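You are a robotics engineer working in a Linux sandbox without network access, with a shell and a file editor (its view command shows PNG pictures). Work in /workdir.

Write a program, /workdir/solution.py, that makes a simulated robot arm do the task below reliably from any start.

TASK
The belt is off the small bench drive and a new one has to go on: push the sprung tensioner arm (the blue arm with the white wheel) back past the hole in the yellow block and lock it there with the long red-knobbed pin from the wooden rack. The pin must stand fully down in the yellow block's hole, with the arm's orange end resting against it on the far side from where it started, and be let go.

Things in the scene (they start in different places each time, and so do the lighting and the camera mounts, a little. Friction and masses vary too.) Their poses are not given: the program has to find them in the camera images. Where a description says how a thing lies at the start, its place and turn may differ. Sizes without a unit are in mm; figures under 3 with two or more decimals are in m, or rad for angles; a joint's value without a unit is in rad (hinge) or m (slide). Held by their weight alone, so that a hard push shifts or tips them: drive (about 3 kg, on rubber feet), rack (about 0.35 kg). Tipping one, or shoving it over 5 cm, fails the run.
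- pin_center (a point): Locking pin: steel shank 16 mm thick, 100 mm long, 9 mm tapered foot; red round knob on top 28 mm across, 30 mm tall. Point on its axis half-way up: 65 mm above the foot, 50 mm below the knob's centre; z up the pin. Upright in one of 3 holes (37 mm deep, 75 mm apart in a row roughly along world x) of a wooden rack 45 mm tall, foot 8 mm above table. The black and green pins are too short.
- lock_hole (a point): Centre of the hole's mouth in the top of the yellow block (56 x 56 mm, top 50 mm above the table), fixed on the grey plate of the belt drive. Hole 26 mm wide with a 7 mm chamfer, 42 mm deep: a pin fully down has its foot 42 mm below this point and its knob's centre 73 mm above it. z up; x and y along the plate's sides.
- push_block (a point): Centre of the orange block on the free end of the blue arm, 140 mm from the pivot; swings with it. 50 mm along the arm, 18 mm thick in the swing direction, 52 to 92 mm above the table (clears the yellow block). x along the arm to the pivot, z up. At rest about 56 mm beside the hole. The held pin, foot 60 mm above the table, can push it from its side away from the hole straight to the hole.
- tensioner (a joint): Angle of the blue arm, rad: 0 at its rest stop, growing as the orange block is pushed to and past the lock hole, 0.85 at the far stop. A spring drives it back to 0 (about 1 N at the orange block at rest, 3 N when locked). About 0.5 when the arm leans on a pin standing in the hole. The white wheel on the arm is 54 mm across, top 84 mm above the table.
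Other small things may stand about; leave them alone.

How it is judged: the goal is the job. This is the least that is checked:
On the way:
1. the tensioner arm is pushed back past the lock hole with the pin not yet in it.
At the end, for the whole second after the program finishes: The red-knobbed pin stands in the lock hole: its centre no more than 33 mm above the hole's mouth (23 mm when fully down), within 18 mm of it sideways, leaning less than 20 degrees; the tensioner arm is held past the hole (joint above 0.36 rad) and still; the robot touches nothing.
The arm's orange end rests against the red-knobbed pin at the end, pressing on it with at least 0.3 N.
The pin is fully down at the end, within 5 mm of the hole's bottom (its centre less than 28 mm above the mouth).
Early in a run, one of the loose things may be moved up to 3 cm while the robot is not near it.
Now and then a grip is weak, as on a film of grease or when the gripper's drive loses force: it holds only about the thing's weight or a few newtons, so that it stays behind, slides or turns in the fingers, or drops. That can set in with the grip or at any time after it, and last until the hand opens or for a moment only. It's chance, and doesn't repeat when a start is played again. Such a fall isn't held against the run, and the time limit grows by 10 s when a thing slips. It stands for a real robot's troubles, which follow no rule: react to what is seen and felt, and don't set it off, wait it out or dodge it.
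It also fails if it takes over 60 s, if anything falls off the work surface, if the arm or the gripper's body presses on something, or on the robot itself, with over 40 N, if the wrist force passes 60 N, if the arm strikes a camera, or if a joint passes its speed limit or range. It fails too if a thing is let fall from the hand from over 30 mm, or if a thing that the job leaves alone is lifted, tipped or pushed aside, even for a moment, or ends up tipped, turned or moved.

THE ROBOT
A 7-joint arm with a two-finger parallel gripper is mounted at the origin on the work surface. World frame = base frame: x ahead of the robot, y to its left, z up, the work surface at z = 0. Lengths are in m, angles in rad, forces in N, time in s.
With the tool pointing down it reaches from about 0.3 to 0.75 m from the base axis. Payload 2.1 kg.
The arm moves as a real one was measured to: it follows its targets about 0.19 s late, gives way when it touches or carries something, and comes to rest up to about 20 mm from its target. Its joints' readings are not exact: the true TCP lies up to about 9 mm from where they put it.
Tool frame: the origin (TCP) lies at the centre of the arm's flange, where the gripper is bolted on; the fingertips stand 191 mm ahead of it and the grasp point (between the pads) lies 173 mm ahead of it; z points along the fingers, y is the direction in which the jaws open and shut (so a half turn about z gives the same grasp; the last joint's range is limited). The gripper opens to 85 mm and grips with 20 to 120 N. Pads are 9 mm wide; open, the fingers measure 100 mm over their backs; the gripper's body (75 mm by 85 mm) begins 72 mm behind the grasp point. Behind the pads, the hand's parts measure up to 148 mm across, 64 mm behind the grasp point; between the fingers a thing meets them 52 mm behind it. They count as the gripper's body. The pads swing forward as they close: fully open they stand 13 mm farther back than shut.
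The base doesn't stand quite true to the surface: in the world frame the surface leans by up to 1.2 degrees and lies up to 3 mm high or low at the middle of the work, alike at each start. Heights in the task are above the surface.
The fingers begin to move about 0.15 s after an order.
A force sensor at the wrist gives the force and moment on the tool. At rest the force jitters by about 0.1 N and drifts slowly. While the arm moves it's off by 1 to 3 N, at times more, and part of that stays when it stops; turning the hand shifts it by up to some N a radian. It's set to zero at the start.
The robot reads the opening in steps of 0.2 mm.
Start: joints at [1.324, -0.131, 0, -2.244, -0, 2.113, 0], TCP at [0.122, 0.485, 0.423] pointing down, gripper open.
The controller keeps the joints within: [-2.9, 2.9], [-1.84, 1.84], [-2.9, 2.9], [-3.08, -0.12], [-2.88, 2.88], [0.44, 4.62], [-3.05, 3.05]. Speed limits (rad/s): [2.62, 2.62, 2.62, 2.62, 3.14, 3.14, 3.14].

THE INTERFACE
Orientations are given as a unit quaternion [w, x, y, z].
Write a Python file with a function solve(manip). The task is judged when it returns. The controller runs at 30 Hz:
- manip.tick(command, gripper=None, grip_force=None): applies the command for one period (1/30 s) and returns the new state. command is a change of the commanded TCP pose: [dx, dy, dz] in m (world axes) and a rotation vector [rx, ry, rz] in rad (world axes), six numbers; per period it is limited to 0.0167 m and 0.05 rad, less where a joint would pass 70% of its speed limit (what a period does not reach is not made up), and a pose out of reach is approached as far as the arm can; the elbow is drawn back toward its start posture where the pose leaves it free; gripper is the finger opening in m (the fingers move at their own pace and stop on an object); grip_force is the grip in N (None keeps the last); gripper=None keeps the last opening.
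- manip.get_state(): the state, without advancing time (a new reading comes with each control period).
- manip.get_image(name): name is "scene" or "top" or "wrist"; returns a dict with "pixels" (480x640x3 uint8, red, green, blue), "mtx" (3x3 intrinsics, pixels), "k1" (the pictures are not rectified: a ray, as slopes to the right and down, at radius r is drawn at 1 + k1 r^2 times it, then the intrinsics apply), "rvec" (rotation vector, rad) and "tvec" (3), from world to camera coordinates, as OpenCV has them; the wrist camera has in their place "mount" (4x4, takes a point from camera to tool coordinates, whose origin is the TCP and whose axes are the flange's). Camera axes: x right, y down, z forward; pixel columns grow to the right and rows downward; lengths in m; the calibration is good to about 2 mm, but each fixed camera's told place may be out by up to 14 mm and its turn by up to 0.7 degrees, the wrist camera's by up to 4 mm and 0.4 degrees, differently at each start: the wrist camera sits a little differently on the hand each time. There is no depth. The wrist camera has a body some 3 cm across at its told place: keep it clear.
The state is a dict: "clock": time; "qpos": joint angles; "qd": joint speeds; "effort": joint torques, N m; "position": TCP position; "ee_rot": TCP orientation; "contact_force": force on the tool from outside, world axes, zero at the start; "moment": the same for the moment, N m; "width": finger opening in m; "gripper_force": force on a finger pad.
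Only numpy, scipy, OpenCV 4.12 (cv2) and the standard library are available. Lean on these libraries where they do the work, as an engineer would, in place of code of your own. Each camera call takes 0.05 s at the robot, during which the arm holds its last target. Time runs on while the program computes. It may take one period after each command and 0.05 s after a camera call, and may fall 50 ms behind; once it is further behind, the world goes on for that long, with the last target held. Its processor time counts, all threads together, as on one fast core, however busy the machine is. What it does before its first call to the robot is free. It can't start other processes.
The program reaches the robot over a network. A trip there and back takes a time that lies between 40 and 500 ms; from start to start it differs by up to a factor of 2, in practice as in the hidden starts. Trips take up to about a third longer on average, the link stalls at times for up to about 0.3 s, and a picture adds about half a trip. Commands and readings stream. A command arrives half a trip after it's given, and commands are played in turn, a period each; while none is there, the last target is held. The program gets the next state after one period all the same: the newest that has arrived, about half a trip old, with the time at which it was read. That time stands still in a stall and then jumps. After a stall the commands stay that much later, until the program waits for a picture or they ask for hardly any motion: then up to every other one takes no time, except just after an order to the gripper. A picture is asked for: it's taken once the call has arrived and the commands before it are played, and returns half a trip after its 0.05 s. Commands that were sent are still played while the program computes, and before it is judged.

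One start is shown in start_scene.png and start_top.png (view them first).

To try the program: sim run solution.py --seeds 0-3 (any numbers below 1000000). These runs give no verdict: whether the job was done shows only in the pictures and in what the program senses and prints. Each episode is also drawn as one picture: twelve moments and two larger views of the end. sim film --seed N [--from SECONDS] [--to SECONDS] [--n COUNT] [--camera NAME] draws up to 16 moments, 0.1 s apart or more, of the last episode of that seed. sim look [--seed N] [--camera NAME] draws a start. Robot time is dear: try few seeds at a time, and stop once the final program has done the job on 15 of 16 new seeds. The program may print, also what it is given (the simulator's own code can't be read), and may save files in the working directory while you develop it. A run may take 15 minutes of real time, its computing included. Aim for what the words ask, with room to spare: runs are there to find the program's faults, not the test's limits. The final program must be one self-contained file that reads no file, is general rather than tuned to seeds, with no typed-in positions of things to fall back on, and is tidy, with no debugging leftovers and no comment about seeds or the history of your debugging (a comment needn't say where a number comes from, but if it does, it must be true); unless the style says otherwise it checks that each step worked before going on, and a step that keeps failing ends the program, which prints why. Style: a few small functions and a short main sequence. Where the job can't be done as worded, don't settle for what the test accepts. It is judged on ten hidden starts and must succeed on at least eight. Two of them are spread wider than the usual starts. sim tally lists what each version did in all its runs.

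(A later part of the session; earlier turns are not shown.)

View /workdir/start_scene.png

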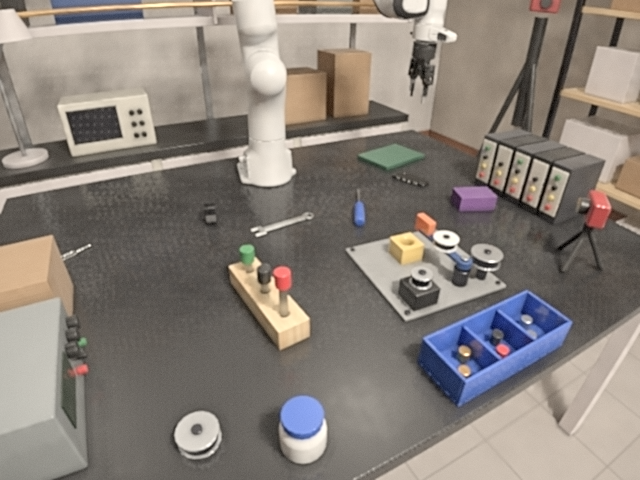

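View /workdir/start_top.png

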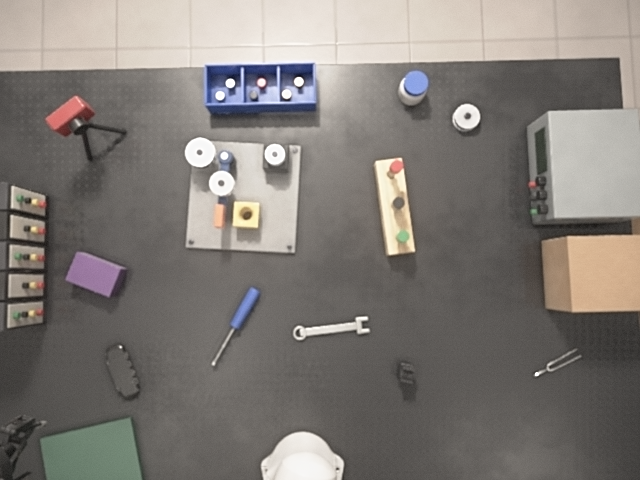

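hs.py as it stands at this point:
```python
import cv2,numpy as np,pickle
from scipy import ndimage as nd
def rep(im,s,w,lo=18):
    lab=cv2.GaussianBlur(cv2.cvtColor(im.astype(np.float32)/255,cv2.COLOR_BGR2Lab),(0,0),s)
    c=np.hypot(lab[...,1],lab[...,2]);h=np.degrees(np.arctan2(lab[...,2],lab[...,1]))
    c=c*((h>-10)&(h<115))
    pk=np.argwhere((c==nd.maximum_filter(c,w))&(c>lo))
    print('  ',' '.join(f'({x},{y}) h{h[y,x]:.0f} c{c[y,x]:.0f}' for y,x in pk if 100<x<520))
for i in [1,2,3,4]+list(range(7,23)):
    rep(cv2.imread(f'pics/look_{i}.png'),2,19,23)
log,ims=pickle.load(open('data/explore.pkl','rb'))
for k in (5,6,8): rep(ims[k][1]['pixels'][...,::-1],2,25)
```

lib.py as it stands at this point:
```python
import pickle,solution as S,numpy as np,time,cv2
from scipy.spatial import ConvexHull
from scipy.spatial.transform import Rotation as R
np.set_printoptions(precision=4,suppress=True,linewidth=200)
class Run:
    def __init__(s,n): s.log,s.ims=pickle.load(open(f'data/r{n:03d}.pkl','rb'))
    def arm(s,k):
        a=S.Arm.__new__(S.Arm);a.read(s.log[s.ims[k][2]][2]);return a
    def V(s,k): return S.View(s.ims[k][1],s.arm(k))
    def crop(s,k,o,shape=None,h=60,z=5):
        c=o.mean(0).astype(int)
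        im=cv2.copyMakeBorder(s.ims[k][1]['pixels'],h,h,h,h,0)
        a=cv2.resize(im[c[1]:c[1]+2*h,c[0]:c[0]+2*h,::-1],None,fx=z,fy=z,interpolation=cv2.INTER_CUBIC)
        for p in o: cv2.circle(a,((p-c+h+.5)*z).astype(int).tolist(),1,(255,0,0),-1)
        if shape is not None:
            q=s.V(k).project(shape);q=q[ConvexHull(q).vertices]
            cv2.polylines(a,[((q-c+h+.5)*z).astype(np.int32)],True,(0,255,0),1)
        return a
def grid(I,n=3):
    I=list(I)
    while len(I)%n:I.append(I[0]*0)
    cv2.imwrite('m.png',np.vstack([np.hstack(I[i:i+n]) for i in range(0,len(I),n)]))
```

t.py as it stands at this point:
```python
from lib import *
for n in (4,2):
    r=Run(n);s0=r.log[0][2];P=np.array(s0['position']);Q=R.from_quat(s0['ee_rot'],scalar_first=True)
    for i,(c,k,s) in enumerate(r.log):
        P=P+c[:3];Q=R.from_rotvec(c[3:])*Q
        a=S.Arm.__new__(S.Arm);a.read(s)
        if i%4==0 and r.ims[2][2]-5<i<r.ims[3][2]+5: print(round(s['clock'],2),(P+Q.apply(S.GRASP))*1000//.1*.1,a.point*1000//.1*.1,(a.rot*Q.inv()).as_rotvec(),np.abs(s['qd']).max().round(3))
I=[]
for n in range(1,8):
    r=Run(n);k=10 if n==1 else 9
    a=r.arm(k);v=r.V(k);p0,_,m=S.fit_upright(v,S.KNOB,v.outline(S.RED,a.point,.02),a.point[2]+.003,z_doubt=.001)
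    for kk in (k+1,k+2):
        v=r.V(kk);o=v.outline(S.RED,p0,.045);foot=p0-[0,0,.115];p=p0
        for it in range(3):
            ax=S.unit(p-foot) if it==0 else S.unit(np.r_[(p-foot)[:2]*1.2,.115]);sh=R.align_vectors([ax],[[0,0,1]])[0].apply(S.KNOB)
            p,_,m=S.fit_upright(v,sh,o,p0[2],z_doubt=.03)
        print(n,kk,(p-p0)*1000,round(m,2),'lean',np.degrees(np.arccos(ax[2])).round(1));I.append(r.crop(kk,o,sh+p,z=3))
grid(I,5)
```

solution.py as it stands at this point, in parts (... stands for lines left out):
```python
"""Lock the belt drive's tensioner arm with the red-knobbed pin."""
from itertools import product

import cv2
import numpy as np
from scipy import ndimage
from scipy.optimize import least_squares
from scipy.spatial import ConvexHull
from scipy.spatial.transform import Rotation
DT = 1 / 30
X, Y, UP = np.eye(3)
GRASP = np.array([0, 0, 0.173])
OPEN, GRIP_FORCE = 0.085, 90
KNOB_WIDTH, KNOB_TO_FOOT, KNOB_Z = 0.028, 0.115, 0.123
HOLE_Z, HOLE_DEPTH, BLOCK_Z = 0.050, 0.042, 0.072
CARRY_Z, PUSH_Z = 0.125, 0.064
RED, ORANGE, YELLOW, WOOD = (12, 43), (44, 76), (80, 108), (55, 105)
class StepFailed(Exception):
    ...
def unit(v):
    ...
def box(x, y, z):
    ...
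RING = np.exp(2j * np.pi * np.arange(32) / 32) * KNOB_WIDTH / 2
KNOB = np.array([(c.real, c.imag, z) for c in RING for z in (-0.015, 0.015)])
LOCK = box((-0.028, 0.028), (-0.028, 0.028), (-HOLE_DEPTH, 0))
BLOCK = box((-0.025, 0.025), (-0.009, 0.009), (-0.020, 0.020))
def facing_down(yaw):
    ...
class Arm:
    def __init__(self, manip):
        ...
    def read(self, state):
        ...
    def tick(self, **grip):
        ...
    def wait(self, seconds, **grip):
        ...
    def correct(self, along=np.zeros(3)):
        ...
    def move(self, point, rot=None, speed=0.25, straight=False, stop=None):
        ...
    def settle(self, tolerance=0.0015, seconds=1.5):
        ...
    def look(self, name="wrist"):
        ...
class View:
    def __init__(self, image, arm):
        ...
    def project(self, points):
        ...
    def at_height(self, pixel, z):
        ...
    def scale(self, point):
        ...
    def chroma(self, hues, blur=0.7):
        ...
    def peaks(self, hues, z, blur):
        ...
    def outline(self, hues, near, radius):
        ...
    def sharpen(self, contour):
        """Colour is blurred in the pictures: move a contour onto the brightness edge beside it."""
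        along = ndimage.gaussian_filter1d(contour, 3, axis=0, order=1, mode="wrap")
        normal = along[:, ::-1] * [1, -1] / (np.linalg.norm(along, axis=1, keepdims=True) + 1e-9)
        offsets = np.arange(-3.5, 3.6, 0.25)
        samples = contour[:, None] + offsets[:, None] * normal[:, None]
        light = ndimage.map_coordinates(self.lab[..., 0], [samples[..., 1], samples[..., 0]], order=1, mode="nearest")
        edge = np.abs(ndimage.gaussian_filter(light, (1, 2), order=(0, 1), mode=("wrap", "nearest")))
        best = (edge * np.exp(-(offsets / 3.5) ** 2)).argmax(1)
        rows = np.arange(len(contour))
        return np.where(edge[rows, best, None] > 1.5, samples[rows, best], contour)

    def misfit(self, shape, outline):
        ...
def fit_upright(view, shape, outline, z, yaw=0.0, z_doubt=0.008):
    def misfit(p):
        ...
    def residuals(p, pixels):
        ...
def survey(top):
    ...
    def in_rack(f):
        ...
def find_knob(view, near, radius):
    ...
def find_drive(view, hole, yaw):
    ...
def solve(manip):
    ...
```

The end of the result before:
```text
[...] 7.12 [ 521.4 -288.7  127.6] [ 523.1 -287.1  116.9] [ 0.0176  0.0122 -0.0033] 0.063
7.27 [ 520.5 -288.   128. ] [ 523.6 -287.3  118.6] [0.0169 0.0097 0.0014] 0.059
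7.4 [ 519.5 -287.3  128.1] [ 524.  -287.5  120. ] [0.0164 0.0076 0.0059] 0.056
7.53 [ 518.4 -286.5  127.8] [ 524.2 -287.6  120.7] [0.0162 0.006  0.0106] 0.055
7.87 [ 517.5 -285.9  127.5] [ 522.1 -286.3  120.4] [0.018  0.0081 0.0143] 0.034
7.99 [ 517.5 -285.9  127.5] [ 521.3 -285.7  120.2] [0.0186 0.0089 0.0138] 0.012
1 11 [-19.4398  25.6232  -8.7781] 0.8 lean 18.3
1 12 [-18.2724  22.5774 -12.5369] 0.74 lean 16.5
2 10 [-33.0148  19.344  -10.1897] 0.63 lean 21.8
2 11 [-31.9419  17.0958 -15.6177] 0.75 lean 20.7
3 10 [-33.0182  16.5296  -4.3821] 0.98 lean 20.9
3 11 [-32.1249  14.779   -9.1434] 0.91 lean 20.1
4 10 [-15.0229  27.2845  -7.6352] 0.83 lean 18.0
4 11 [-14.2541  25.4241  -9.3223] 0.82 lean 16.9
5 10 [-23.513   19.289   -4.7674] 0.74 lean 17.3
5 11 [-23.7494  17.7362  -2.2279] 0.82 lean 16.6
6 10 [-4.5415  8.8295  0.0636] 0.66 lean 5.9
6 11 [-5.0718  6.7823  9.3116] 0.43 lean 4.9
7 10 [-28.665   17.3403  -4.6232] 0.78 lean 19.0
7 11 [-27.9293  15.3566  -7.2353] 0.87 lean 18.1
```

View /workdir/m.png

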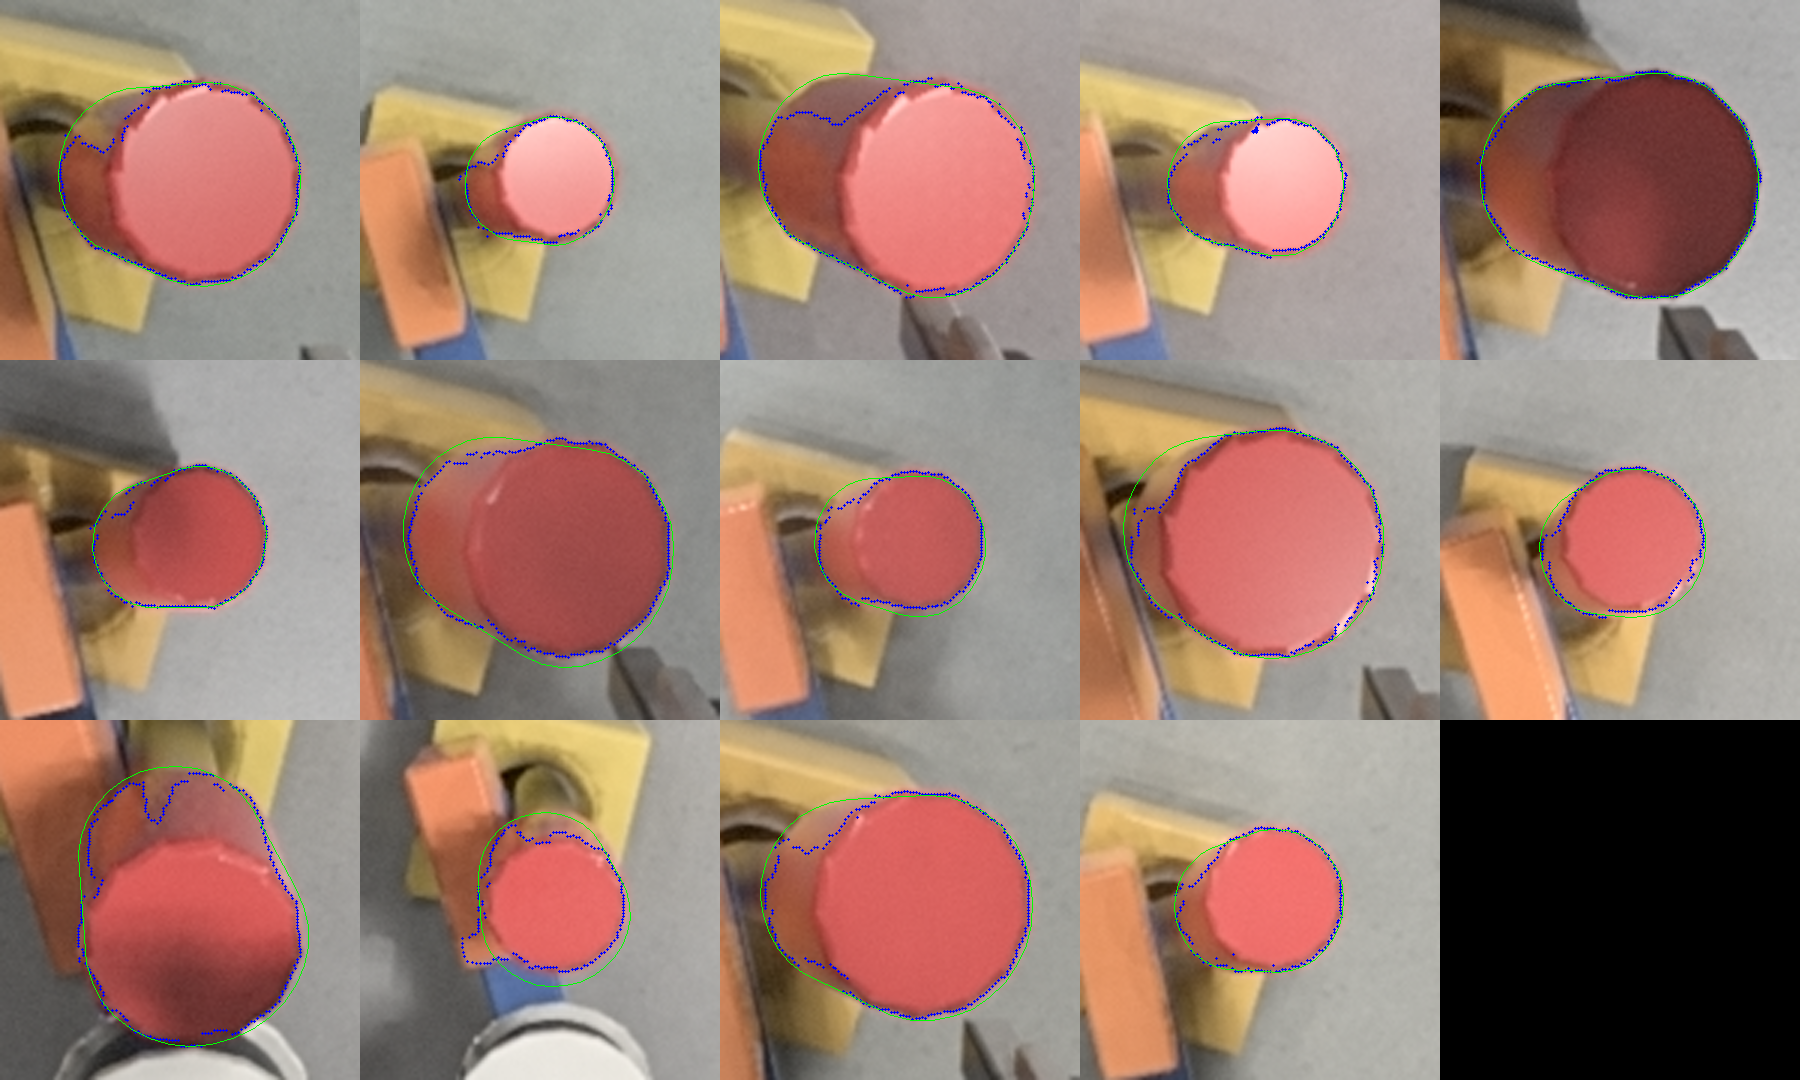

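```bash
cd /workdir; cp solution.py v1.py; cat > solution.py <<'E'
"""Lock the belt drive's tensioner arm back with the red-knobbed pin.

The top camera gives rough places and the wrist camera exact ones. The pin is taken by
its knob, pushes the arm to the hole and is lowered by feel. A pin that slips is stood
in the hole and taken anew; one that drops is looked for and picked up as it lies.
"""
from collections import namedtuple
from itertools import product

import cv2
import numpy as np
from scipy import ndimage
from scipy.optimize import least_squares
from scipy.spatial import ConvexHull
from scipy.spatial.transform import Rotation

DT = 1 / 30
X, Y, UP = np.eye(3)
FLAT = X + Y
GRASP = 0.173 * UP                      # grasp point in the tool frame
OPEN, AJAR, GRIP_FORCE = 0.085, 0.060, 110
ATTEMPTS, LAST_START = 4, 50            # no new attempt after LAST_START seconds

KNOB_Z, HOLE_Z, BLOCK_Z = 0.123, 0.050, 0.072
KNOB_TO_FOOT, HOLE_DEPTH = 0.115, 0.042
CARRY_Z = 0.125                         # height of the pin's foot on the way
PUSH_GAP = 0.014                        # foot above the yellow block while pushing
RUN_UP = 0.090                          # the push starts this far from the hole
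LOCKED_ANGLE = 0.5
MOST_LEAN = 0.7                         # of the hand, when it takes a fallen pin

RED, ORANGE, YELLOW, WOOD = (12, 42), (44, 68), (72, 108), (55, 105)    # Lab hues, degrees

KNOB = np.array([(0.014 * np.cos(a), 0.014 * np.sin(a), z)
                 for a in np.arange(32) * np.pi / 16 for z in (-0.015, 0.015)])
LOCK = np.array(list(product((-0.028, 0.028), (-0.028, 0.028), (-HOLE_DEPTH, 0))))

Pin = namedtuple("Pin", "knob up")          # knob's centre; direction from foot to knob
Hold = namedtuple("Hold", "pin rim")        # pin in the tool frame; image row of the knob's rim
Drive = namedtuple("Drive", "hole push")    # hole's mouth; direction from orange block to hole


class StepFailed(Exception):
    """A step did not do what it should have."""


def require(condition, why):
    if not condition:
        raise StepFailed(why)


def norm(v):
    return np.linalg.norm(v, axis=-1)


def unit(v):
    return v / (norm(v)[..., None] + 1e-12)


def heading(yaw):
    return np.array([np.cos(yaw), np.sin(yaw), 0.0])


def bearing(v):
    return np.arctan2(v[1], v[0])


def tilt_to(up):
    return Rotation.align_vectors([up], [UP])[0]


def hand_rotation(attitude):
    """Attitude is (roll, pitch, yaw), all zero with the fingers down and the jaws along y."""
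    roll, pitch, yaw = attitude
    return Rotation.from_euler("xyz", [np.pi + roll, -pitch, yaw])


# ---------------------------------------------------------------- motion

class Arm:
    """Moves a point of the tool (the tip) and trims away the arm's friction and sag."""

    def __init__(self, manip):
        self.manip, self.tip, self.hold = manip, GRASP, None
        self.read(manip.get_state())
        self.goal, self.attitude = self.point, np.array([0, 0, bearing(self.rot.apply(X))])
        self.sent, self.sent_rot = self.tcp, self.rot
        self.trim, self.trim_rot = np.zeros(3), np.zeros(3)

    def read(self, state):
        self.state, self.force = state, np.array(state["contact_force"])
        self.tcp = np.array(state["position"])
        self.rot = Rotation.from_quat(state["ee_rot"], scalar_first=True)

    @property
    def point(self):
        return self.tcp + self.rot.apply(self.tip)

    def set_hold(self, hold):
        """The tip is the foot of the pin while one is held, else the grasp point."""
        tip = hold.pin.knob - KNOB_TO_FOOT * hold.pin.up if hold else GRASP
        self.goal = self.goal + hand_rotation(self.attitude).apply(tip - self.tip)
        self.tip, self.hold = tip, hold

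    def tick(self, nudge=0.0, **grip):
        rot = hand_rotation(self.attitude)
        shift = self.goal + self.trim + nudge - rot.apply(self.tip) - self.sent
        turn = (Rotation.from_rotvec(self.trim_rot) * rot * self.sent_rot.inv()).as_rotvec()
        shift, turn = unit(shift) * min(norm(shift), 0.016), unit(turn) * min(norm(turn), 0.048)
        self.read(self.manip.tick(np.r_[shift, turn], **grip))
        self.sent, self.sent_rot = self.sent + shift, Rotation.from_rotvec(turn) * self.sent_rot
        if self.hold and self.state["width"] < 0.008:
            self.set_hold(None)
            raise StepFailed("the pin has left the fingers")

    def wait(self, seconds, **grip):
        for _ in range(round(seconds / DT)):
            self.tick(**grip)

    def trimmed_tick(self, free=np.zeros(3)):
        """One period of PI control on the tip's error, except along `free`; returns the error."""
        error = self.goal - self.point
        error -= free * (free @ error)
        turn = (hand_rotation(self.attitude) * self.rot.inv()).as_rotvec()
        self.trim = np.clip(self.trim + 1.8 * DT * error, -0.025, 0.025)
        self.trim_rot = np.clip(self.trim_rot + 0.6 * DT * turn, -0.06, 0.06)
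        self.tick(np.clip(0.6 * error, -0.003, 0.003))
        return error

    def path(self, point, attitude, speed):
        """Advance the goal by one period at a time, with a trapezoid of speed."""
        start, turned = self.goal, self.attitude
        seconds = max(norm(point - start) / speed, norm((attitude - turned) * [1.6, 1.6, 1])) + 0.25
        ramp = int(min(seconds / 4, 0.5) / DT)
        pace = np.convolve(np.ones(int(seconds / DT) - ramp), np.ones(ramp + 1))
        for share in np.cumsum(pace) / pace.sum():
            self.goal = start + share * (point - start)
            self.attitude = turned + share * (attitude - turned)
            yield

    def move(self, point, attitude=None, speed=0.25):
        for _ in self.path(point, self.attitude if attitude is None else np.array(attitude), speed):
            self.tick()

    def feel(self, point, speed, limit):
        """Move in a straight line; stop and return True if resisted with `limit` newtons."""
        way, before = unit(point - self.goal), self.force
        steps = self.path(point, self.attitude, speed)
        for _ in (*[], ) or chain(steps, range(10)):
            self.trimmed_tick(way)
            if (before - self.force) @ way > limit:
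                self.goal = self.goal - way * (way @ (self.goal - self.point))
                return True
        return False

    def settle(self, tolerance=0.0015, seconds=1.5):
        good = 0
        for _ in range(round(seconds / DT)):
            good = good + 1 if norm(self.trimmed_tick() * [1, 1, 0.3]) < tolerance else 0
            if good > 3:
                break

    def release(self):
        self.set_hold(None)
        for width in np.arange(self.state["width"], OPEN, 0.003):
            self.tick(gripper=width)
        self.wait(0.3, gripper=OPEN)

    def look(self, camera="wrist"):
        """Take a picture once the hand has stopped, with the pose that it was taken from."""
        for k in range(45):
            before = self.tcp, self.state["clock"]
            self.tick()
            if k > 2 and norm(self.tcp - before[0]) < 0.006 * (self.state["clock"] - before[1]):
                break
        image = self.manip.get_image(camera)
        self.tick()
        return View(image, self.tcp, self.rot)


# ---------------------------------------------------------------- vision

class View:
    """A picture in Lab colours with its camera's place in the world."""

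    def __init__(self, image, tcp, rot):
        self.mtx, self.k1 = np.array(image["mtx"]), image["k1"]
        if "mount" in image:
            mount = np.array(image["mount"])
            self.axes, self.eye = rot.as_matrix() @ mount[:3, :3], tcp + rot.apply(mount[:3, 3])
        else:
            self.axes = Rotation.from_rotvec(np.ravel(image["rvec"])).as_matrix().T
            self.eye = -self.axes @ np.ravel(image["tvec"])
        self.lab = cv2.cvtColor(image["pixels"], cv2.COLOR_RGB2Lab) - np.float32([0, 128, 128])

    def project(self, points):
        local = (points - self.eye) @ self.axes
        slopes = local[..., :2] / np.maximum(local[..., 2:], 0.01)
        return slopes * (1 + self.k1 * norm(slopes)[..., None] ** 2) * self.mtx[0, 0] + self.mtx[:2, 2]

    def ray(self, pixel):
        slopes = cv2.undistortPoints(np.float64([[pixel]]), self.mtx, np.array([self.k1, 0, 0, 0]))
        return unit(self.axes @ np.r_[slopes.ravel(), 1])

    def at_height(self, pixel, z):
        ray = self.ray(pixel)
        return self.eye + ray * (z - self.eye[2]) / ray[2]

    def sample(self, pixels):
        return cv2.remap(self.lab, np.float32(pixels), None, cv2.INTER_LINEAR, borderMode=cv2.BORDER_REPLICATE)

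    def chroma(self, hues, blur):
        _, a, b = cv2.split(cv2.GaussianBlur(self.lab, (0, 0), blur))
        chroma, hue = cv2.cartToPolar(a, b, angleInDegrees=True)
        return chroma * ((hue > hues[0]) & (hue < hues[1]))

    def best_spot(self, score, z, least):
        """The point at height z, within the arm's reach, where a score image peaks; or None."""
        peaks = np.argwhere((score == cv2.dilate(score, np.ones((21, 21)))) & (score > least))
        for row, column in sorted(peaks, key=lambda p: -score[tuple(p)]):
            spot = self.at_height((column, row), z)
            if spot[0] > 0.1 and 0.25 < norm(spot * FLAT) < 0.8:
                return spot
        return None

    def core(self, hues, near, radius):
        """Mask of the purest patch of a colour within `radius` of a point."""
        region = np.zeros(self.lab.shape[:2], np.uint8)
        size = radius * self.mtx[0, 0] / norm(near - self.eye)
        cv2.circle(region, self.project(near).astype(int).tolist(), int(size), 1, -1)
        chroma = cv2.blur(self.chroma(hues, 0.7) * region, (7, 7))
        require(chroma.max() > 16, f"nothing of hue {hues} is seen near {near.round(3)}")
        patches, count = ndimage.label(chroma > 0.6 * chroma.max())
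        return patches == np.bincount(patches.ravel(), chroma.ravel() * (patches.ravel() > 0)).argmax()

    def centre(self, hues, near, radius):
        """Middle of a colour patch, taken to be as high as `near`."""
        return self.at_height(np.argwhere(self.core(hues, near, radius)).mean(0)[::-1], near[2])

    def outline(self, hues, near, radius):
        """Edge pixels of the red or yellow thing near a point."""
        core = self.core(hues, near, radius)
        _, a, b = cv2.split(cv2.GaussianBlur(self.lab, (0, 0), 0.7))
        tint = a * (b < 0.55 * a + 14) if hues == RED else b * (a < 0.37 * b)
        mask = np.uint8(tint > 0.46 * np.median(tint[core]))
        patches, _ = ndimage.label(cv2.morphologyEx(mask, cv2.MORPH_OPEN, np.ones((5, 5))))
        patch = np.bincount(patches[core], minlength=2)[1:].argmax() + 1
        contours, _ = cv2.findContours(np.uint8(patches == patch), cv2.RETR_EXTERNAL, cv2.CHAIN_APPROX_NONE)
        require(contours, f"the patch of hue {hues} is too small")
        return self.sharpen(contours[0][:, 0].astype(float))

    def sharpen(self, contour):
        """Colour is blurred in the pictures: move a contour onto the brightness edge beside it."""
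        normal = unit(ndimage.gaussian_filter1d(contour, 3, axis=0, order=1, mode="wrap"))[:, ::-1] * [1, -1]
        offsets = np.arange(-3.5, 3.6, 0.25)
        pixels = contour[:, None] + offsets[:, None] * normal[:, None]
        edge = np.abs(ndimage.gaussian_filter(self.sample(pixels)[..., 0], (1, 2), (0, 1), mode=("wrap", "nearest")))
        best = np.arange(len(contour)), (edge * np.exp(-(offsets / 3.5) ** 2)).argmax(1)
        return np.where(edge[best][:, None] > 1.5, pixels[best], contour)


def fit_shape(view, shape, outline, guess, doubt, normal=UP, yaw=None):
    """Place a convex shape on an outline, parts of which may be hidden.

    Along `normal` the guess is good to about `doubt`. If `yaw` is given, the turn about z
    is fitted too. Returns the place and the share of the outline that agrees with it.
    """
    def misfit(p):
        placed = Rotation.from_euler("z", p[3]).apply(shape) + p[:3]
        faces = ConvexHull(view.project(placed)).equations
        return (outline @ faces[:, :2].T + faces[:, 2]).max(1)

    def residuals(p, pixels):
        error = misfit(p)
        return np.r_[error / np.hypot(1, error / (pixels * np.where(error > 0, 1.3, 0.7))),
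                     6 * (p[:3] - guess) @ normal / doubt, 1e3 * p[3] if yaw is None else p[3] - yaw]

    ray = view.ray(outline.mean(0))
    p = np.r_[view.eye + ray * ((guess - view.eye) @ normal) / (ray @ normal), yaw or 0.0]
    for pixels in (6, 1.2):
        p = least_squares(residuals, p, args=(pixels,), x_scale=[1e-3, 1e-3, 3e-3, 0.03], max_nfev=15).x
    return p[:3], np.mean(np.abs(misfit(p)) < 2)


def fit_knob(view, pin, doubt, normal=UP):
    """The pin, moved to where its knob is seen, and the lowest image row of the knob's rim."""
    outline = view.outline(RED, pin.knob, 0.04)
    knob, agreement = fit_shape(view, tilt_to(pin.up).apply(KNOB), outline, pin.knob, doubt, normal)
    require(agreement > 0.25, "the red patch is not shaped like the knob")
    return Pin(knob, pin.up), np.sort(outline[:, 1])[-12:].mean()


def shank_score(view, knob, ups):
    """For each direction in `ups`: how well a shank under the knob lies on edges in the picture."""
    ups = ups[:, None]
    side = unit(np.cross(ups, knob - view.eye))
    front = np.cross(ups, side)
    front *= np.sign(np.sum(front * (view.eye - knob), axis=-1, keepdims=True))
    axis = knob - np.linspace(0.02, 0.106, 18)[:, None] * ups
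    arc = np.linspace(-1, 1, 7)[:, None]
    foot = knob - KNOB_TO_FOOT * ups + 0.005 * (np.cos(arc) * front + np.sin(arc) * side)
    score = 0
    for edge in (axis + 0.008 * side, axis - 0.008 * side, foot):
        pixels = view.project(edge)
        along = np.gradient(pixels, axis=1)
        across = 1.5 * unit(along)[..., ::-1] * [1, -1]
        contrast = norm(view.sample(pixels + across) - view.sample(pixels - across))
        score += ((np.minimum(contrast, 24) - 12) * (4 if edge is foot else norm(along))).sum(1)
    return score


def survey(top):
    """Rough places of the pin (red, over wood) and of the hole (a compact yellow patch)."""
    wood = cv2.blur(np.float32((top.chroma(WOOD, 1) > 8) & (top.lab[..., 0] > 130)), (41, 41))
    knob = top.best_spot(top.chroma(RED, 2) * np.minimum(wood / 0.15, 1), KNOB_Z, 12)
    yellow = top.chroma(YELLOW, 1)
    hole = top.best_spot(cv2.blur(yellow, (21, 21)) - cv2.blur(yellow, (71, 71)), HOLE_Z, 8)
    require(knob is not None and hole is not None, "the top camera does not show the pin and the drive")
    return Pin(knob, UP), Drive(hole, -Y)


def see_drive(view, drive):
    outline = view.outline(YELLOW, drive.hole, 0.11)
    hole = view.at_height(outline.mean(0), HOLE_Z)
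    block = view.centre(ORANGE, hole * FLAT + 0.088 * UP, 0.09)
    yaw = bearing(hole - block) - 0.2
    hole, agreement = fit_shape(view, LOCK, outline, hole, 0.003, yaw=yaw)
    require(agreement > 0.4, "the yellow patch is not shaped like the block")
    require(0.04 < norm((hole - block) * FLAT) < 0.075, "the orange block is not at rest beside the hole")
    return Drive(hole, unit((hole - block) * FLAT))


def arm_is_back(view, drive):
    block = view.centre(ORANGE, drive.hole + (BLOCK_Z - HOLE_Z) * UP, 0.08)
    return (block - drive.hole) @ drive.push > -0.012


def pin_in_hole(knob, drive):
    """The pin whose knob is at this place, if its foot is in the lock hole; else None."""
    offset = knob - drive.hole
    if norm(offset * FLAT) < 0.045 and 0.055 < offset[2] < 0.105:
        return Pin(knob, unit(offset + 0.024 * UP))
    return None


# ---------------------------------------------------------------- finding and taking the pin

def look_down(arm, spot, height, aside=0.0):
    """Picture from above a spot, with the fingers out of the way."""
    yaw = arm.attitude[2] if abs(arm.attitude[2] - bearing(spot)) < 1.2 else 0.0
    place = spot * FLAT + height * UP + 0.045 * heading(yaw) + aside * heading(yaw + np.pi / 2)
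    arm.move(place, (0, 0, yaw), speed=0.35)
    return arm.look()


def find_racked_pin(arm, pin):
    return Pin(look_down(arm, pin.knob, KNOB_Z + 0.1).centre(RED, pin.knob, 0.11), UP)


def find_lost_pin(arm, racked, drive):
    """Triangulate the knob from two pictures, then find which way the shank runs."""
    arm.release()
    spot = arm.goal
    arm.move(spot * FLAT + max(spot[2], 0.22) * UP)
    view = look_down(arm, spot, 0.28)
    knob = view.best_spot(view.chroma(RED, 5), 0.05, 18)
    if knob is None:
        top = arm.look("top")
        knob = top.best_spot(top.chroma(RED, 2), 0.03, 18)
        require(knob is not None, "the pin is nowhere to be seen")
        view = look_down(arm, knob, 0.28)
    knob = view.centre(RED, knob, 0.06)
    aside = np.copysign(0.06, (knob - view.eye) @ heading(arm.attitude[2] + np.pi / 2))
    views = view, look_down(arm, knob, 0.24, aside)
    seen = views[1].centre(RED, knob, 0.07)
    rays = unit(knob - views[0].eye), unit(seen - views[1].eye)
    depths = np.linalg.lstsq(np.c_[rays[0], -rays[1]], views[1].eye - views[0].eye, rcond=None)[0]
    knob = views[1].eye + depths[1] * rays[1]
    if norm(knob - racked.knob) < 0.025:
        return Pin(knob, UP)
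    grid = np.radians(list(product(np.arange(3.5, 120, 4), np.arange(0, 360, 2.5))))
    ups = Rotation.from_euler("yz", grid).apply(UP)
    ups = ups[knob[2] - KNOB_TO_FOOT * ups[:, 2] > -0.012]
    score = sum(shank_score(v, knob, ups) for v in views) - 1000 * np.abs(knob[2] - KNOB_TO_FOOT * ups[:, 2] - 0.008)
    return pin_in_hole(knob, drive) or Pin(knob, ups[score.argmax()])


def grip_attitude(arm, pin):
    """Fingers along a standing pin; slanting over the knob's end of a fallen one."""
    slant, outward = np.arccos(pin.up[2]), bearing(pin.knob)
    if slant < 0.45:
        yaw = arm.attitude[2]
        ahead, aside, _ = Rotation.from_euler("z", -yaw).apply(pin.up)
        return np.array([-np.arcsin(aside), -np.arcsin(ahead), yaw])
    turn = (bearing(pin.up) - outward + np.pi) % (2 * np.pi) - np.pi
    return np.array([0, -min(slant, MOST_LEAN), outward + np.clip(turn, -2.9, 2.9)])


def to_tool(arm, pin):
    return Pin(arm.rot.inv().apply(pin.knob - arm.tcp), arm.rot.inv().apply(pin.up))


def to_world(arm, pin):
    return Pin(arm.tcp + arm.rot.apply(pin.knob), arm.rot.apply(pin.up))


def take_pin(arm, pin):
    attitude = grip_attitude(arm, pin)
    across, _, ahead = hand_rotation(attitude).as_matrix().T
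    depth = 0.002 if pin.up[2] > 0.5 else -0.005
    if pin.knob[2] < 0.1:
        arm.move((pin.knob - 0.055 * ahead) * FLAT + 0.17 * UP, attitude)
    arm.tick(gripper=AJAR)
    arm.move(pin.knob - 0.055 * ahead, attitude, speed=0.2)
    pin, _ = fit_knob(arm.look(), pin, 0.008)
    for _ in range(3):
        if arm.feel(pin.knob + depth * ahead, 0.07, 7):
            arm.goal = arm.goal + 0.002 * UP
            depth = (arm.goal - pin.knob) @ ahead
            require(depth > -0.016, "something is in the fingers' way")
        arm.settle()
        pin, _ = fit_knob(arm.look(), pin, 0.005)
        if abs((pin.knob - arm.point) @ across) < 0.003 and norm(pin.knob - arm.point) < 0.008 + abs(depth):
            break
    arm.wait(0.8, gripper=0.0, grip_force=GRIP_FORCE)
    view = arm.look()
    require(0.016 < arm.state["width"] < 0.033 and grip_is_firm(arm), "the fingers have no firm hold on the knob")
    pin, rim = fit_knob(view, pin, 0.001, ahead)
    held = to_tool(arm, pin)
    arm.set_hold(Hold(Pin(held.knob, unit(held.up * [1, 0, 1])), rim))
    require(not arm.feel(arm.goal + 0.045 * UP, 0.08, 15), "the pin is stuck")
    arm.move(arm.goal * FLAT + CARRY_Z * UP, speed=0.2)


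# ---------------------------------------------------------------- working with the held pin

def grip_is_firm(arm):
    return arm.state["gripper_force"] > 0.3 * GRIP_FORCE


def has_slipped(arm, view):
    rows = view.outline(RED, to_world(arm, arm.hold.pin).knob, 0.04)[:, 1]
    return abs(np.sort(rows)[-12:].mean() - arm.hold.rim) > 3.5


def held_pitch(arm):
    """The hand's pitch that brings the held pin upright."""
    return np.arctan2(arm.hold.pin.up[0], -arm.hold.pin.up[2])


def measure_hold(arm, view):
    """Find how far the pin has slid and turned between the pads."""
    pin, jaws = to_world(arm, arm.hold.pin), arm.rot.apply(Y)
    for span in (0.5, 0.1):
        pin, rim = fit_knob(view, pin, 0.002, unit(np.cross(jaws, pin.up)))
        turns = np.array(list(product(np.linspace(-span, span, 61), np.linspace(-0.04, 0.04, 7))))
        ups = Rotation.from_rotvec(turns @ [jaws, np.cross(jaws, pin.up)]).apply(pin.up)
        pin = Pin(pin.knob, ups[np.argmax(shank_score(view, pin.knob, ups) - 300 * norm(turns))])
    arm.set_hold(Hold(to_tool(arm, pin), rim))


def work_attitude(arm, drive):
    """Pin upright, jaws facing the arm's push; a slanting hand comes from the side, where it has room."""
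    pitch = held_pitch(arm)
    yaw = bearing(drive.push) + np.pi / 2 + 0.18 if pitch < 0.35 else bearing(drive.hole) + 1.0
    return np.array([0, pitch, yaw])


def find_drive(arm, drive):
    """Hover beside the hole until a picture confirms its place and how the pin is held."""
    for _ in range(4):
        _, pitch, yaw = attitude = work_attitude(arm, drive)
        offset = RUN_UP * heading(yaw + np.pi / 2) + (0.017 - 0.08 * pitch) * heading(yaw)
        arm.move(drive.hole * FLAT + offset + CARRY_Z * UP, attitude, speed=0.28)
        view = arm.look()
        if pitch > 0.35 or has_slipped(arm, view):
            measure_hold(arm, view)
        guess, drive = drive, see_drive(view, drive)
        if norm(drive.hole - guess.hole) < 0.02 and norm(work_attitude(arm, drive) - attitude) < 0.15:
            return drive
    raise StepFailed("the pictures of the drive do not agree")


def push_arm_back(arm, drive):
    require(grip_is_firm(arm), "the grip has gone weak")
    over = drive.hole + PUSH_GAP * UP
    start = over - RUN_UP * drive.push
    arm.move(start * FLAT + CARRY_Z * UP, work_attitude(arm, drive))
    require(not arm.feel(start, 0.08, 8), "the pin met something beside the orange block")
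    require(not arm.feel(over, 0.06, 12), "the push is blocked")
    arm.settle(0.002)
    view = arm.look()
    require(not has_slipped(arm, view), "the pin slipped while pushing")
    require(arm_is_back(view, drive), "the arm was not pushed past the hole")


def lower_pin(arm, drive):
    """Into the hole, against the wall that the arm presses it to (so it stays upright), then home."""
    require(not arm.feel(drive.hole - 0.026 * UP, 0.04, 9), "the pin does not enter the hole")
    wall = Rotation.from_euler("z", LOCKED_ANGLE - 0.2).apply(-drive.push)
    arm.feel(arm.goal + 0.013 * wall, 0.012, 3)
    arm.feel(arm.goal - 0.034 * UP, 0.025, 7)
    require(arm.point[2] < drive.hole[2] - HOLE_DEPTH + 0.01, "the pin stopped short of the hole's bottom")
    arm.release()
    arm.move(arm.goal + 0.07 * UP, speed=0.12)


def park_pin(arm, drive):
    """Let the arm swing back and stand the pin in the hole, to be gripped anew."""
    if arm.goal[2] < drive.hole[2] + 0.055:
        arm.feel(arm.goal * FLAT + (drive.hole[2] + PUSH_GAP + 0.005) * UP, 0.08, 20)
        arm.feel(arm.goal * UP + (drive.hole - RUN_UP * drive.push) * FLAT, 0.1, 12)
        arm.move(arm.goal * FLAT + CARRY_Z * UP)
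    measure_hold(arm, arm.look())
    drive = find_drive(arm, drive)
    arm.move(drive.hole * FLAT + CARRY_Z * UP, work_attitude(arm, drive))
    arm.feel(drive.hole + PUSH_GAP * UP, 0.08, 8)
    arm.settle(0.002)
    lower_pin(arm, drive)
    return drive


def check_locked(arm, drive):
    view = look_down(arm, drive.hole, KNOB_Z + 0.09)
    knob = view.centre(RED, drive.hole + (KNOB_Z - HOLE_Z) * UP, 0.05)
    pin = pin_in_hole(knob, drive)
    require(pin and pin_in_hole(fit_knob(view, pin, 0.015)[0].knob, drive), "the pin is not standing in the hole")
    require(arm_is_back(view, drive), "the arm is not held past the hole")


def solve(manip):
    arm = Arm(manip)
    try:
        racked, drive = survey(arm.look("top"))
        racked = find_racked_pin(arm, racked)
    except StepFailed as why:
        print(f"Giving up: {why}.")
        return
    for attempt in range(ATTEMPTS):
        try:
            if arm.hold:
                drive = park_pin(arm, drive)
            take_pin(arm, find_lost_pin(arm, racked, drive) if attempt else racked)
            drive = find_drive(arm, drive)
            push_arm_back(arm, drive)
            lower_pin(arm, drive)
            check_locked(arm, drive)
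            print("The tensioner is locked.")
            return
        except StepFailed as why:
            print(f"Attempt {attempt + 1} failed at {arm.state['clock']:.1f} s: {why}.")
        if arm.state["clock"] > LAST_START:
            break
    print("Giving up: no attempts or time left.")
E
sed -i 's/for _ in (\*\[\], ) or chain(steps, range(10)):/for _ in chain(steps, range(10)):/; s/from itertools import product/from itertools import chain, product/' solution.py
sed -i 's/def V(s,k): return S.View(s.ims\[k\]\[1\],s.arm(k))/def V(s,k):\n        a=s.arm(k);return S.View(s.ims[k][1],a.tcp,a.rot)/; s/a=S.Arm.__new__(S.Arm);a.read/a=S.Arm.__new__(S.Arm);a.tip=S.GRASP;a.read/' lib.py
for s in $(seq 21 44); do sim look --seed $s --camera top >/dev/null; done
cat > t.py <<'E'
from lib import *
r=Run(2);I=[]
for i in [1,2,3,4]+list(range(7,47)):
    im=cv2.imread(f'pics/look_{i}.png');v=S.View({**r.ims[0][1],'pixels':im[...,::-1].copy()},None,None)
    p,d=S.survey(v)
    y=v.chroma(S.YELLOW,1);sc=cv2.blur(y,(21,21))-cv2.blur(y,(71,71));u=v.project(d.hole).round().astype(int);s1=sc[u[1],u[0]];cv2.circle(sc,u.tolist(),25,0,-1);q=v.best_spot(sc,.05,1);q=v.project(q).round().astype(int)
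    wood = cv2.blur(np.float32((v.chroma(S.WOOD, 1) > 8) & (v.lab[..., 0] > 130)), (41, 41));k=v.project(p.knob).round().astype(int);rs=v.chroma(S.RED,2)*np.minimum(wood/.15,1);r1=rs[k[1],k[0]];cv2.circle(rs,k.tolist(),15,0,-1);q2=v.best_spot(rs,.123,1)
    print(i,p.knob[:2],d.hole[:2],'Y %.1f next %.1f'%(s1,sc[q[1],q[0]]),'R %.1f wood %.2f'%(r1,wood[k[1],k[0]]),None if q2 is None else rs[tuple(v.project(q2).round().astype(int)[::-1])])
    for x in (p.knob,d.hole): cv2.circle(im,v.project(x).astype(int).tolist(),16,(0,255,0),2)
    I.append(cv2.resize(im[100:340,110:530],None,fx=.7,fy=.7))
grid(I,6)
for n in range(1,8):
    r=Run(n);p,d=S.survey(r.V(0));t=time.time()
    print(n,S.see_drive(r.V(6),d),S.see_drive(r.V(7),d),time.time()-t);d=S.see_drive(r.V(7),d);print([S.arm_is_back(r.V(k),d) for k in (7,8,11)])
E
python3 t.py
```

View /workdir/m.png

```text
1 [ 0.5009 -0.2629] [0.5397 0.1183] Y 23.4 next 13.4 R 37.9 wood 0.52 13.324104
2 [ 0.5583 -0.2739] [0.4528 0.0161] Y 19.0 next 8.6 R 42.5 wood 0.56 8.852833
3 [ 0.4709 -0.2246] [0.4343 0.1379] Y 23.6 next 8.9 R 41.7 wood 0.58 12.152858
4 [ 0.5287 -0.4084] [0.5507 0.0828] Y 23.2 next 10.9 R 30.5 wood 0.18 24.912584
7 [ 0.5464 -0.3086] [0.4701 0.2854] Y 18.5 next 10.6 R 42.9 wood 0.33 11.626404
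8 [ 0.5513 -0.1857] [0.4277 0.1543] Y 19.3 next 11.9 R 33.1 wood 0.45 10.861217
9 [ 0.3879 -0.2325] [0.4579 0.1471] Y 24.6 next 11.4 R 44.9 wood 0.55 13.669098
10 [ 0.5903 -0.3368] [0.5487 0.2078] Y 25.1 next 12.1 R 41.2 wood 0.32 18.36645
11 [ 0.5603 -0.1816] [0.5062 0.0998] Y 19.5 next 16.5 R 40.7 wood 0.55 10.547512
12 [ 0.5113 -0.294 ] [0.5898 0.1273] Y 22.5 next 11.1 R 35.3 wood 0.51 12.998343
13 [ 0.503  -0.1644] [0.491  0.1633] Y 21.7 next 9.8 R 36.1 wood 0.58 19.015526
14 [ 0.5928 -0.2268] [0.4237 0.3039] Y 25.4 next 11.5 R 37.4 wood 0.57 17.555346
15 [ 0.4646 -0.2091] [0.5315 0.1819] Y 18.5 next 9.6 R 39.7 wood 0.53 8.797303
16 [ 0.5687 -0.3051] [ 0.5393 -0.0112] Y 21.3 next 13.3 R 36.6 wood 0.51 16.709183
17 [ 0.4736 -0.4143] [0.504  0.1068] Y 19.4 next 12.8 R 24.4 wood 0.52 20.214607
18 [ 0.4628 -0.1894] [0.4335 0.2104] Y 26.1 next 9.7 R 35.1 wood 0.49 20.372534
19 [ 0.3687 -0.3291] [0.5555 0.0827] Y 19.3 next 15.9 R 36.5 wood 0.51 12.221943
20 [ 0.683 -0.23 ] [0.4909 0.0436] Y 22.3 next 8.2 R 25.1 wood 0.15 11.6881695
21 [ 0.4441 -0.2498] [0.4281 0.2876] Y 22.5 next 11.3 R 26.1 wood 0.16 18.220087
22 [ 0.463  -0.3942] [0.4977 0.1421] Y 25.8 next 11.2 R 38.7 wood 0.41 12.190832
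23 [ 0.6084 -0.234 ] [0.5036 0.2032] Y 16.8 next 12.8 R 40.7 wood 0.39 10.20037
24 [ 0.6315 -0.2082] [0.4686 0.0978] Y 23.1 next 8.8 R 42.3 wood 0.53 11.662659
25 [ 0.5358 -0.1852] [0.5525 0.0545] Y 21.1 next 15.0 R 37.5 wood 0.45 18.528955
26 [ 0.5116 -0.1756] [0.4815 0.0437] Y 21.7 next 9.5 R 44.0 wood 0.48 8.712853
27 [ 0.5771 -0.3319] [ 0.5386 -0.0417] Y 20.3 next 12.5 R 34.0 wood 0.51 17.409977
28 [ 0.5577 -0.2013] [0.4972 0.1186] Y 19.7 next 11.0 R 29.5 wood 0.23 20.019297
29 [ 0.5269 -0.3887] [0.4896 0.0929] Y 23.4 next 9.1 R 44.5 wood 0.31 18.84218
30 [ 0.4417 -0.1494] [0.4961 0.1821] Y 22.2 next 11.7 R 43.9 wood 0.54 16.992878
31 [ 0.6494 -0.3107] [0.4241 0.2057] Y 20.9 next 9.5 R 46.5 wood 0.35 16.675556
32 [ 0.4758 -0.3056] [0.4475 0.2127] Y 21.9 next 12.1 R 30.8 wood 0.59 18.219524
33 [ 0.4853 -0.1682] [0.5096 0.0363] Y 19.4 next 11.3 R 35.5 wood 0.22 18.595186
34 [ 0.578  -0.2901] [0.4695 0.1446] Y 22.0 next 13.8 R 44.1 wood 0.49 8.246984
35 [ 0.5386 -0.26  ] [0.512  0.0386] Y 17.9 next 12.2 R 36.6 wood 0.52 13.51754
36 [ 0.4387 -0.2997] [0.4683 0.2009] Y 23.8 next 12.6 R 38.3 wood 0.46 16.816792
37 [ 0.5624 -0.3882] [0.5432 0.1748] Y 21.4 next 11.0 R 33.1 wood 0.34 20.454885
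38 [ 0.6087 -0.3156] [0.5768 0.0801] Y 20.3 next 18.0 R 39.6 wood 0.33 11.441385
39 [ 0.3753 -0.3229] [0.4653 0.1681] Y 21.2 next 9.1 R 39.8 wood 0.50 8.846632
40 [ 0.5377 -0.4045] [ 0.4641 -0.0051] Y 21.4 next 12.3 R 38.0 wood 0.49 19.657404
41 [ 0.5728 -0.1223] [0.46   0.2502] Y 21.0 next 12.6 R 31.4 wood 0.61 24.607512
42 [ 0.5394 -0.3258] [0.4508 0.1424] Y 17.5 next 9.5 R 39.4 wood 0.35 9.322215
43 [ 0.567 -0.184] [0.5591 0.2527] Y 24.7 next 11.3 R 38.5 wood 0.61 25.62722
44 [ 0.4372 -0.1602] [0.5898 0.1297] Y 19.5 next 11.2 R 40.8 wood 0.58 16.833565
45 [ 0.6013 -0.3461] [0.5305 0.0219] Y 19.6 next 12.2 R 38.4 wood 0.57 14.021937
46 [ 0.4781 -0.089 ] [0.5231 0.1184] Y 20.1 next 7.7 R 41.3 wood 0.53 7.1369524
1 Drive(hole=array([0.5643, 0.1293, 0.0518]), push=array([-0.1299, -0.9915, -0.    ])) Drive(hole=array([0.5675, 0.131 , 0.0524]), push=array([-0.1129, -0.9936, -0.    ])) 0.07944321632385254
[np.False_, np.True_, np.True_]
2 Drive(hole=array([0.5928, 0.0805, 0.051 ]), push=array([ 0.5803, -0.8144, -0.    ])) Drive(hole=array([0.5937, 0.0818, 0.0524]), push=array([ 0.5789, -0.8154, -0.    ])) 0.08432364463806152
[np.False_, np.True_, np.True_]
3 Drive(hole=array([0.4498, 0.1294, 0.051 ]), push=array([ 0.3763, -0.9265, -0.    ])) Drive(hole=array([0.4495, 0.1289, 0.0505]), push=array([ 0.3247, -0.9458, -0.    ])) 0.08761453628540039
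[np.False_, np.True_, np.True_]
4 Drive(hole=array([0.5902, 0.0651, 0.0502]), push=array([-0.055 , -0.9985, -0.    ])) Drive(hole=array([0.5908, 0.0644, 0.05  ]), push=array([-0.0518, -0.9987, -0.    ])) 0.09136676788330078
[np.False_, np.True_, np.True_]
5 Drive(hole=array([ 0.4808, -0.006 ,  0.0509]), push=array([-0.0829, -0.9966, -0.    ])) Drive(hole=array([ 0.4843, -0.0058,  0.0504]), push=array([-0.0624, -0.9981, -0.    ])) 0.07710790634155273
[np.False_, np.True_, np.True_]
6 Drive(hole=array([0.4432, 0.267 , 0.0522]), push=array([ 0.0852, -0.9964, -0.    ])) Drive(hole=array([0.4467, 0.2672, 0.0497]), push=array([ 0.1347, -0.9909, -0.    ])) 0.08387160301208496
[np.False_, np.True_, np.True_]
7 Drive(hole=array([0.4682, 0.1201, 0.0511]), push=array([ 0.1586, -0.9873, -0.    ])) Drive(hole=array([0.4712, 0.1205, 0.0511]), push=array([ 0.1758, -0.9844, -0.    ])) 0.11455845832824707
[np.False_, np.True_, np.True_]
```

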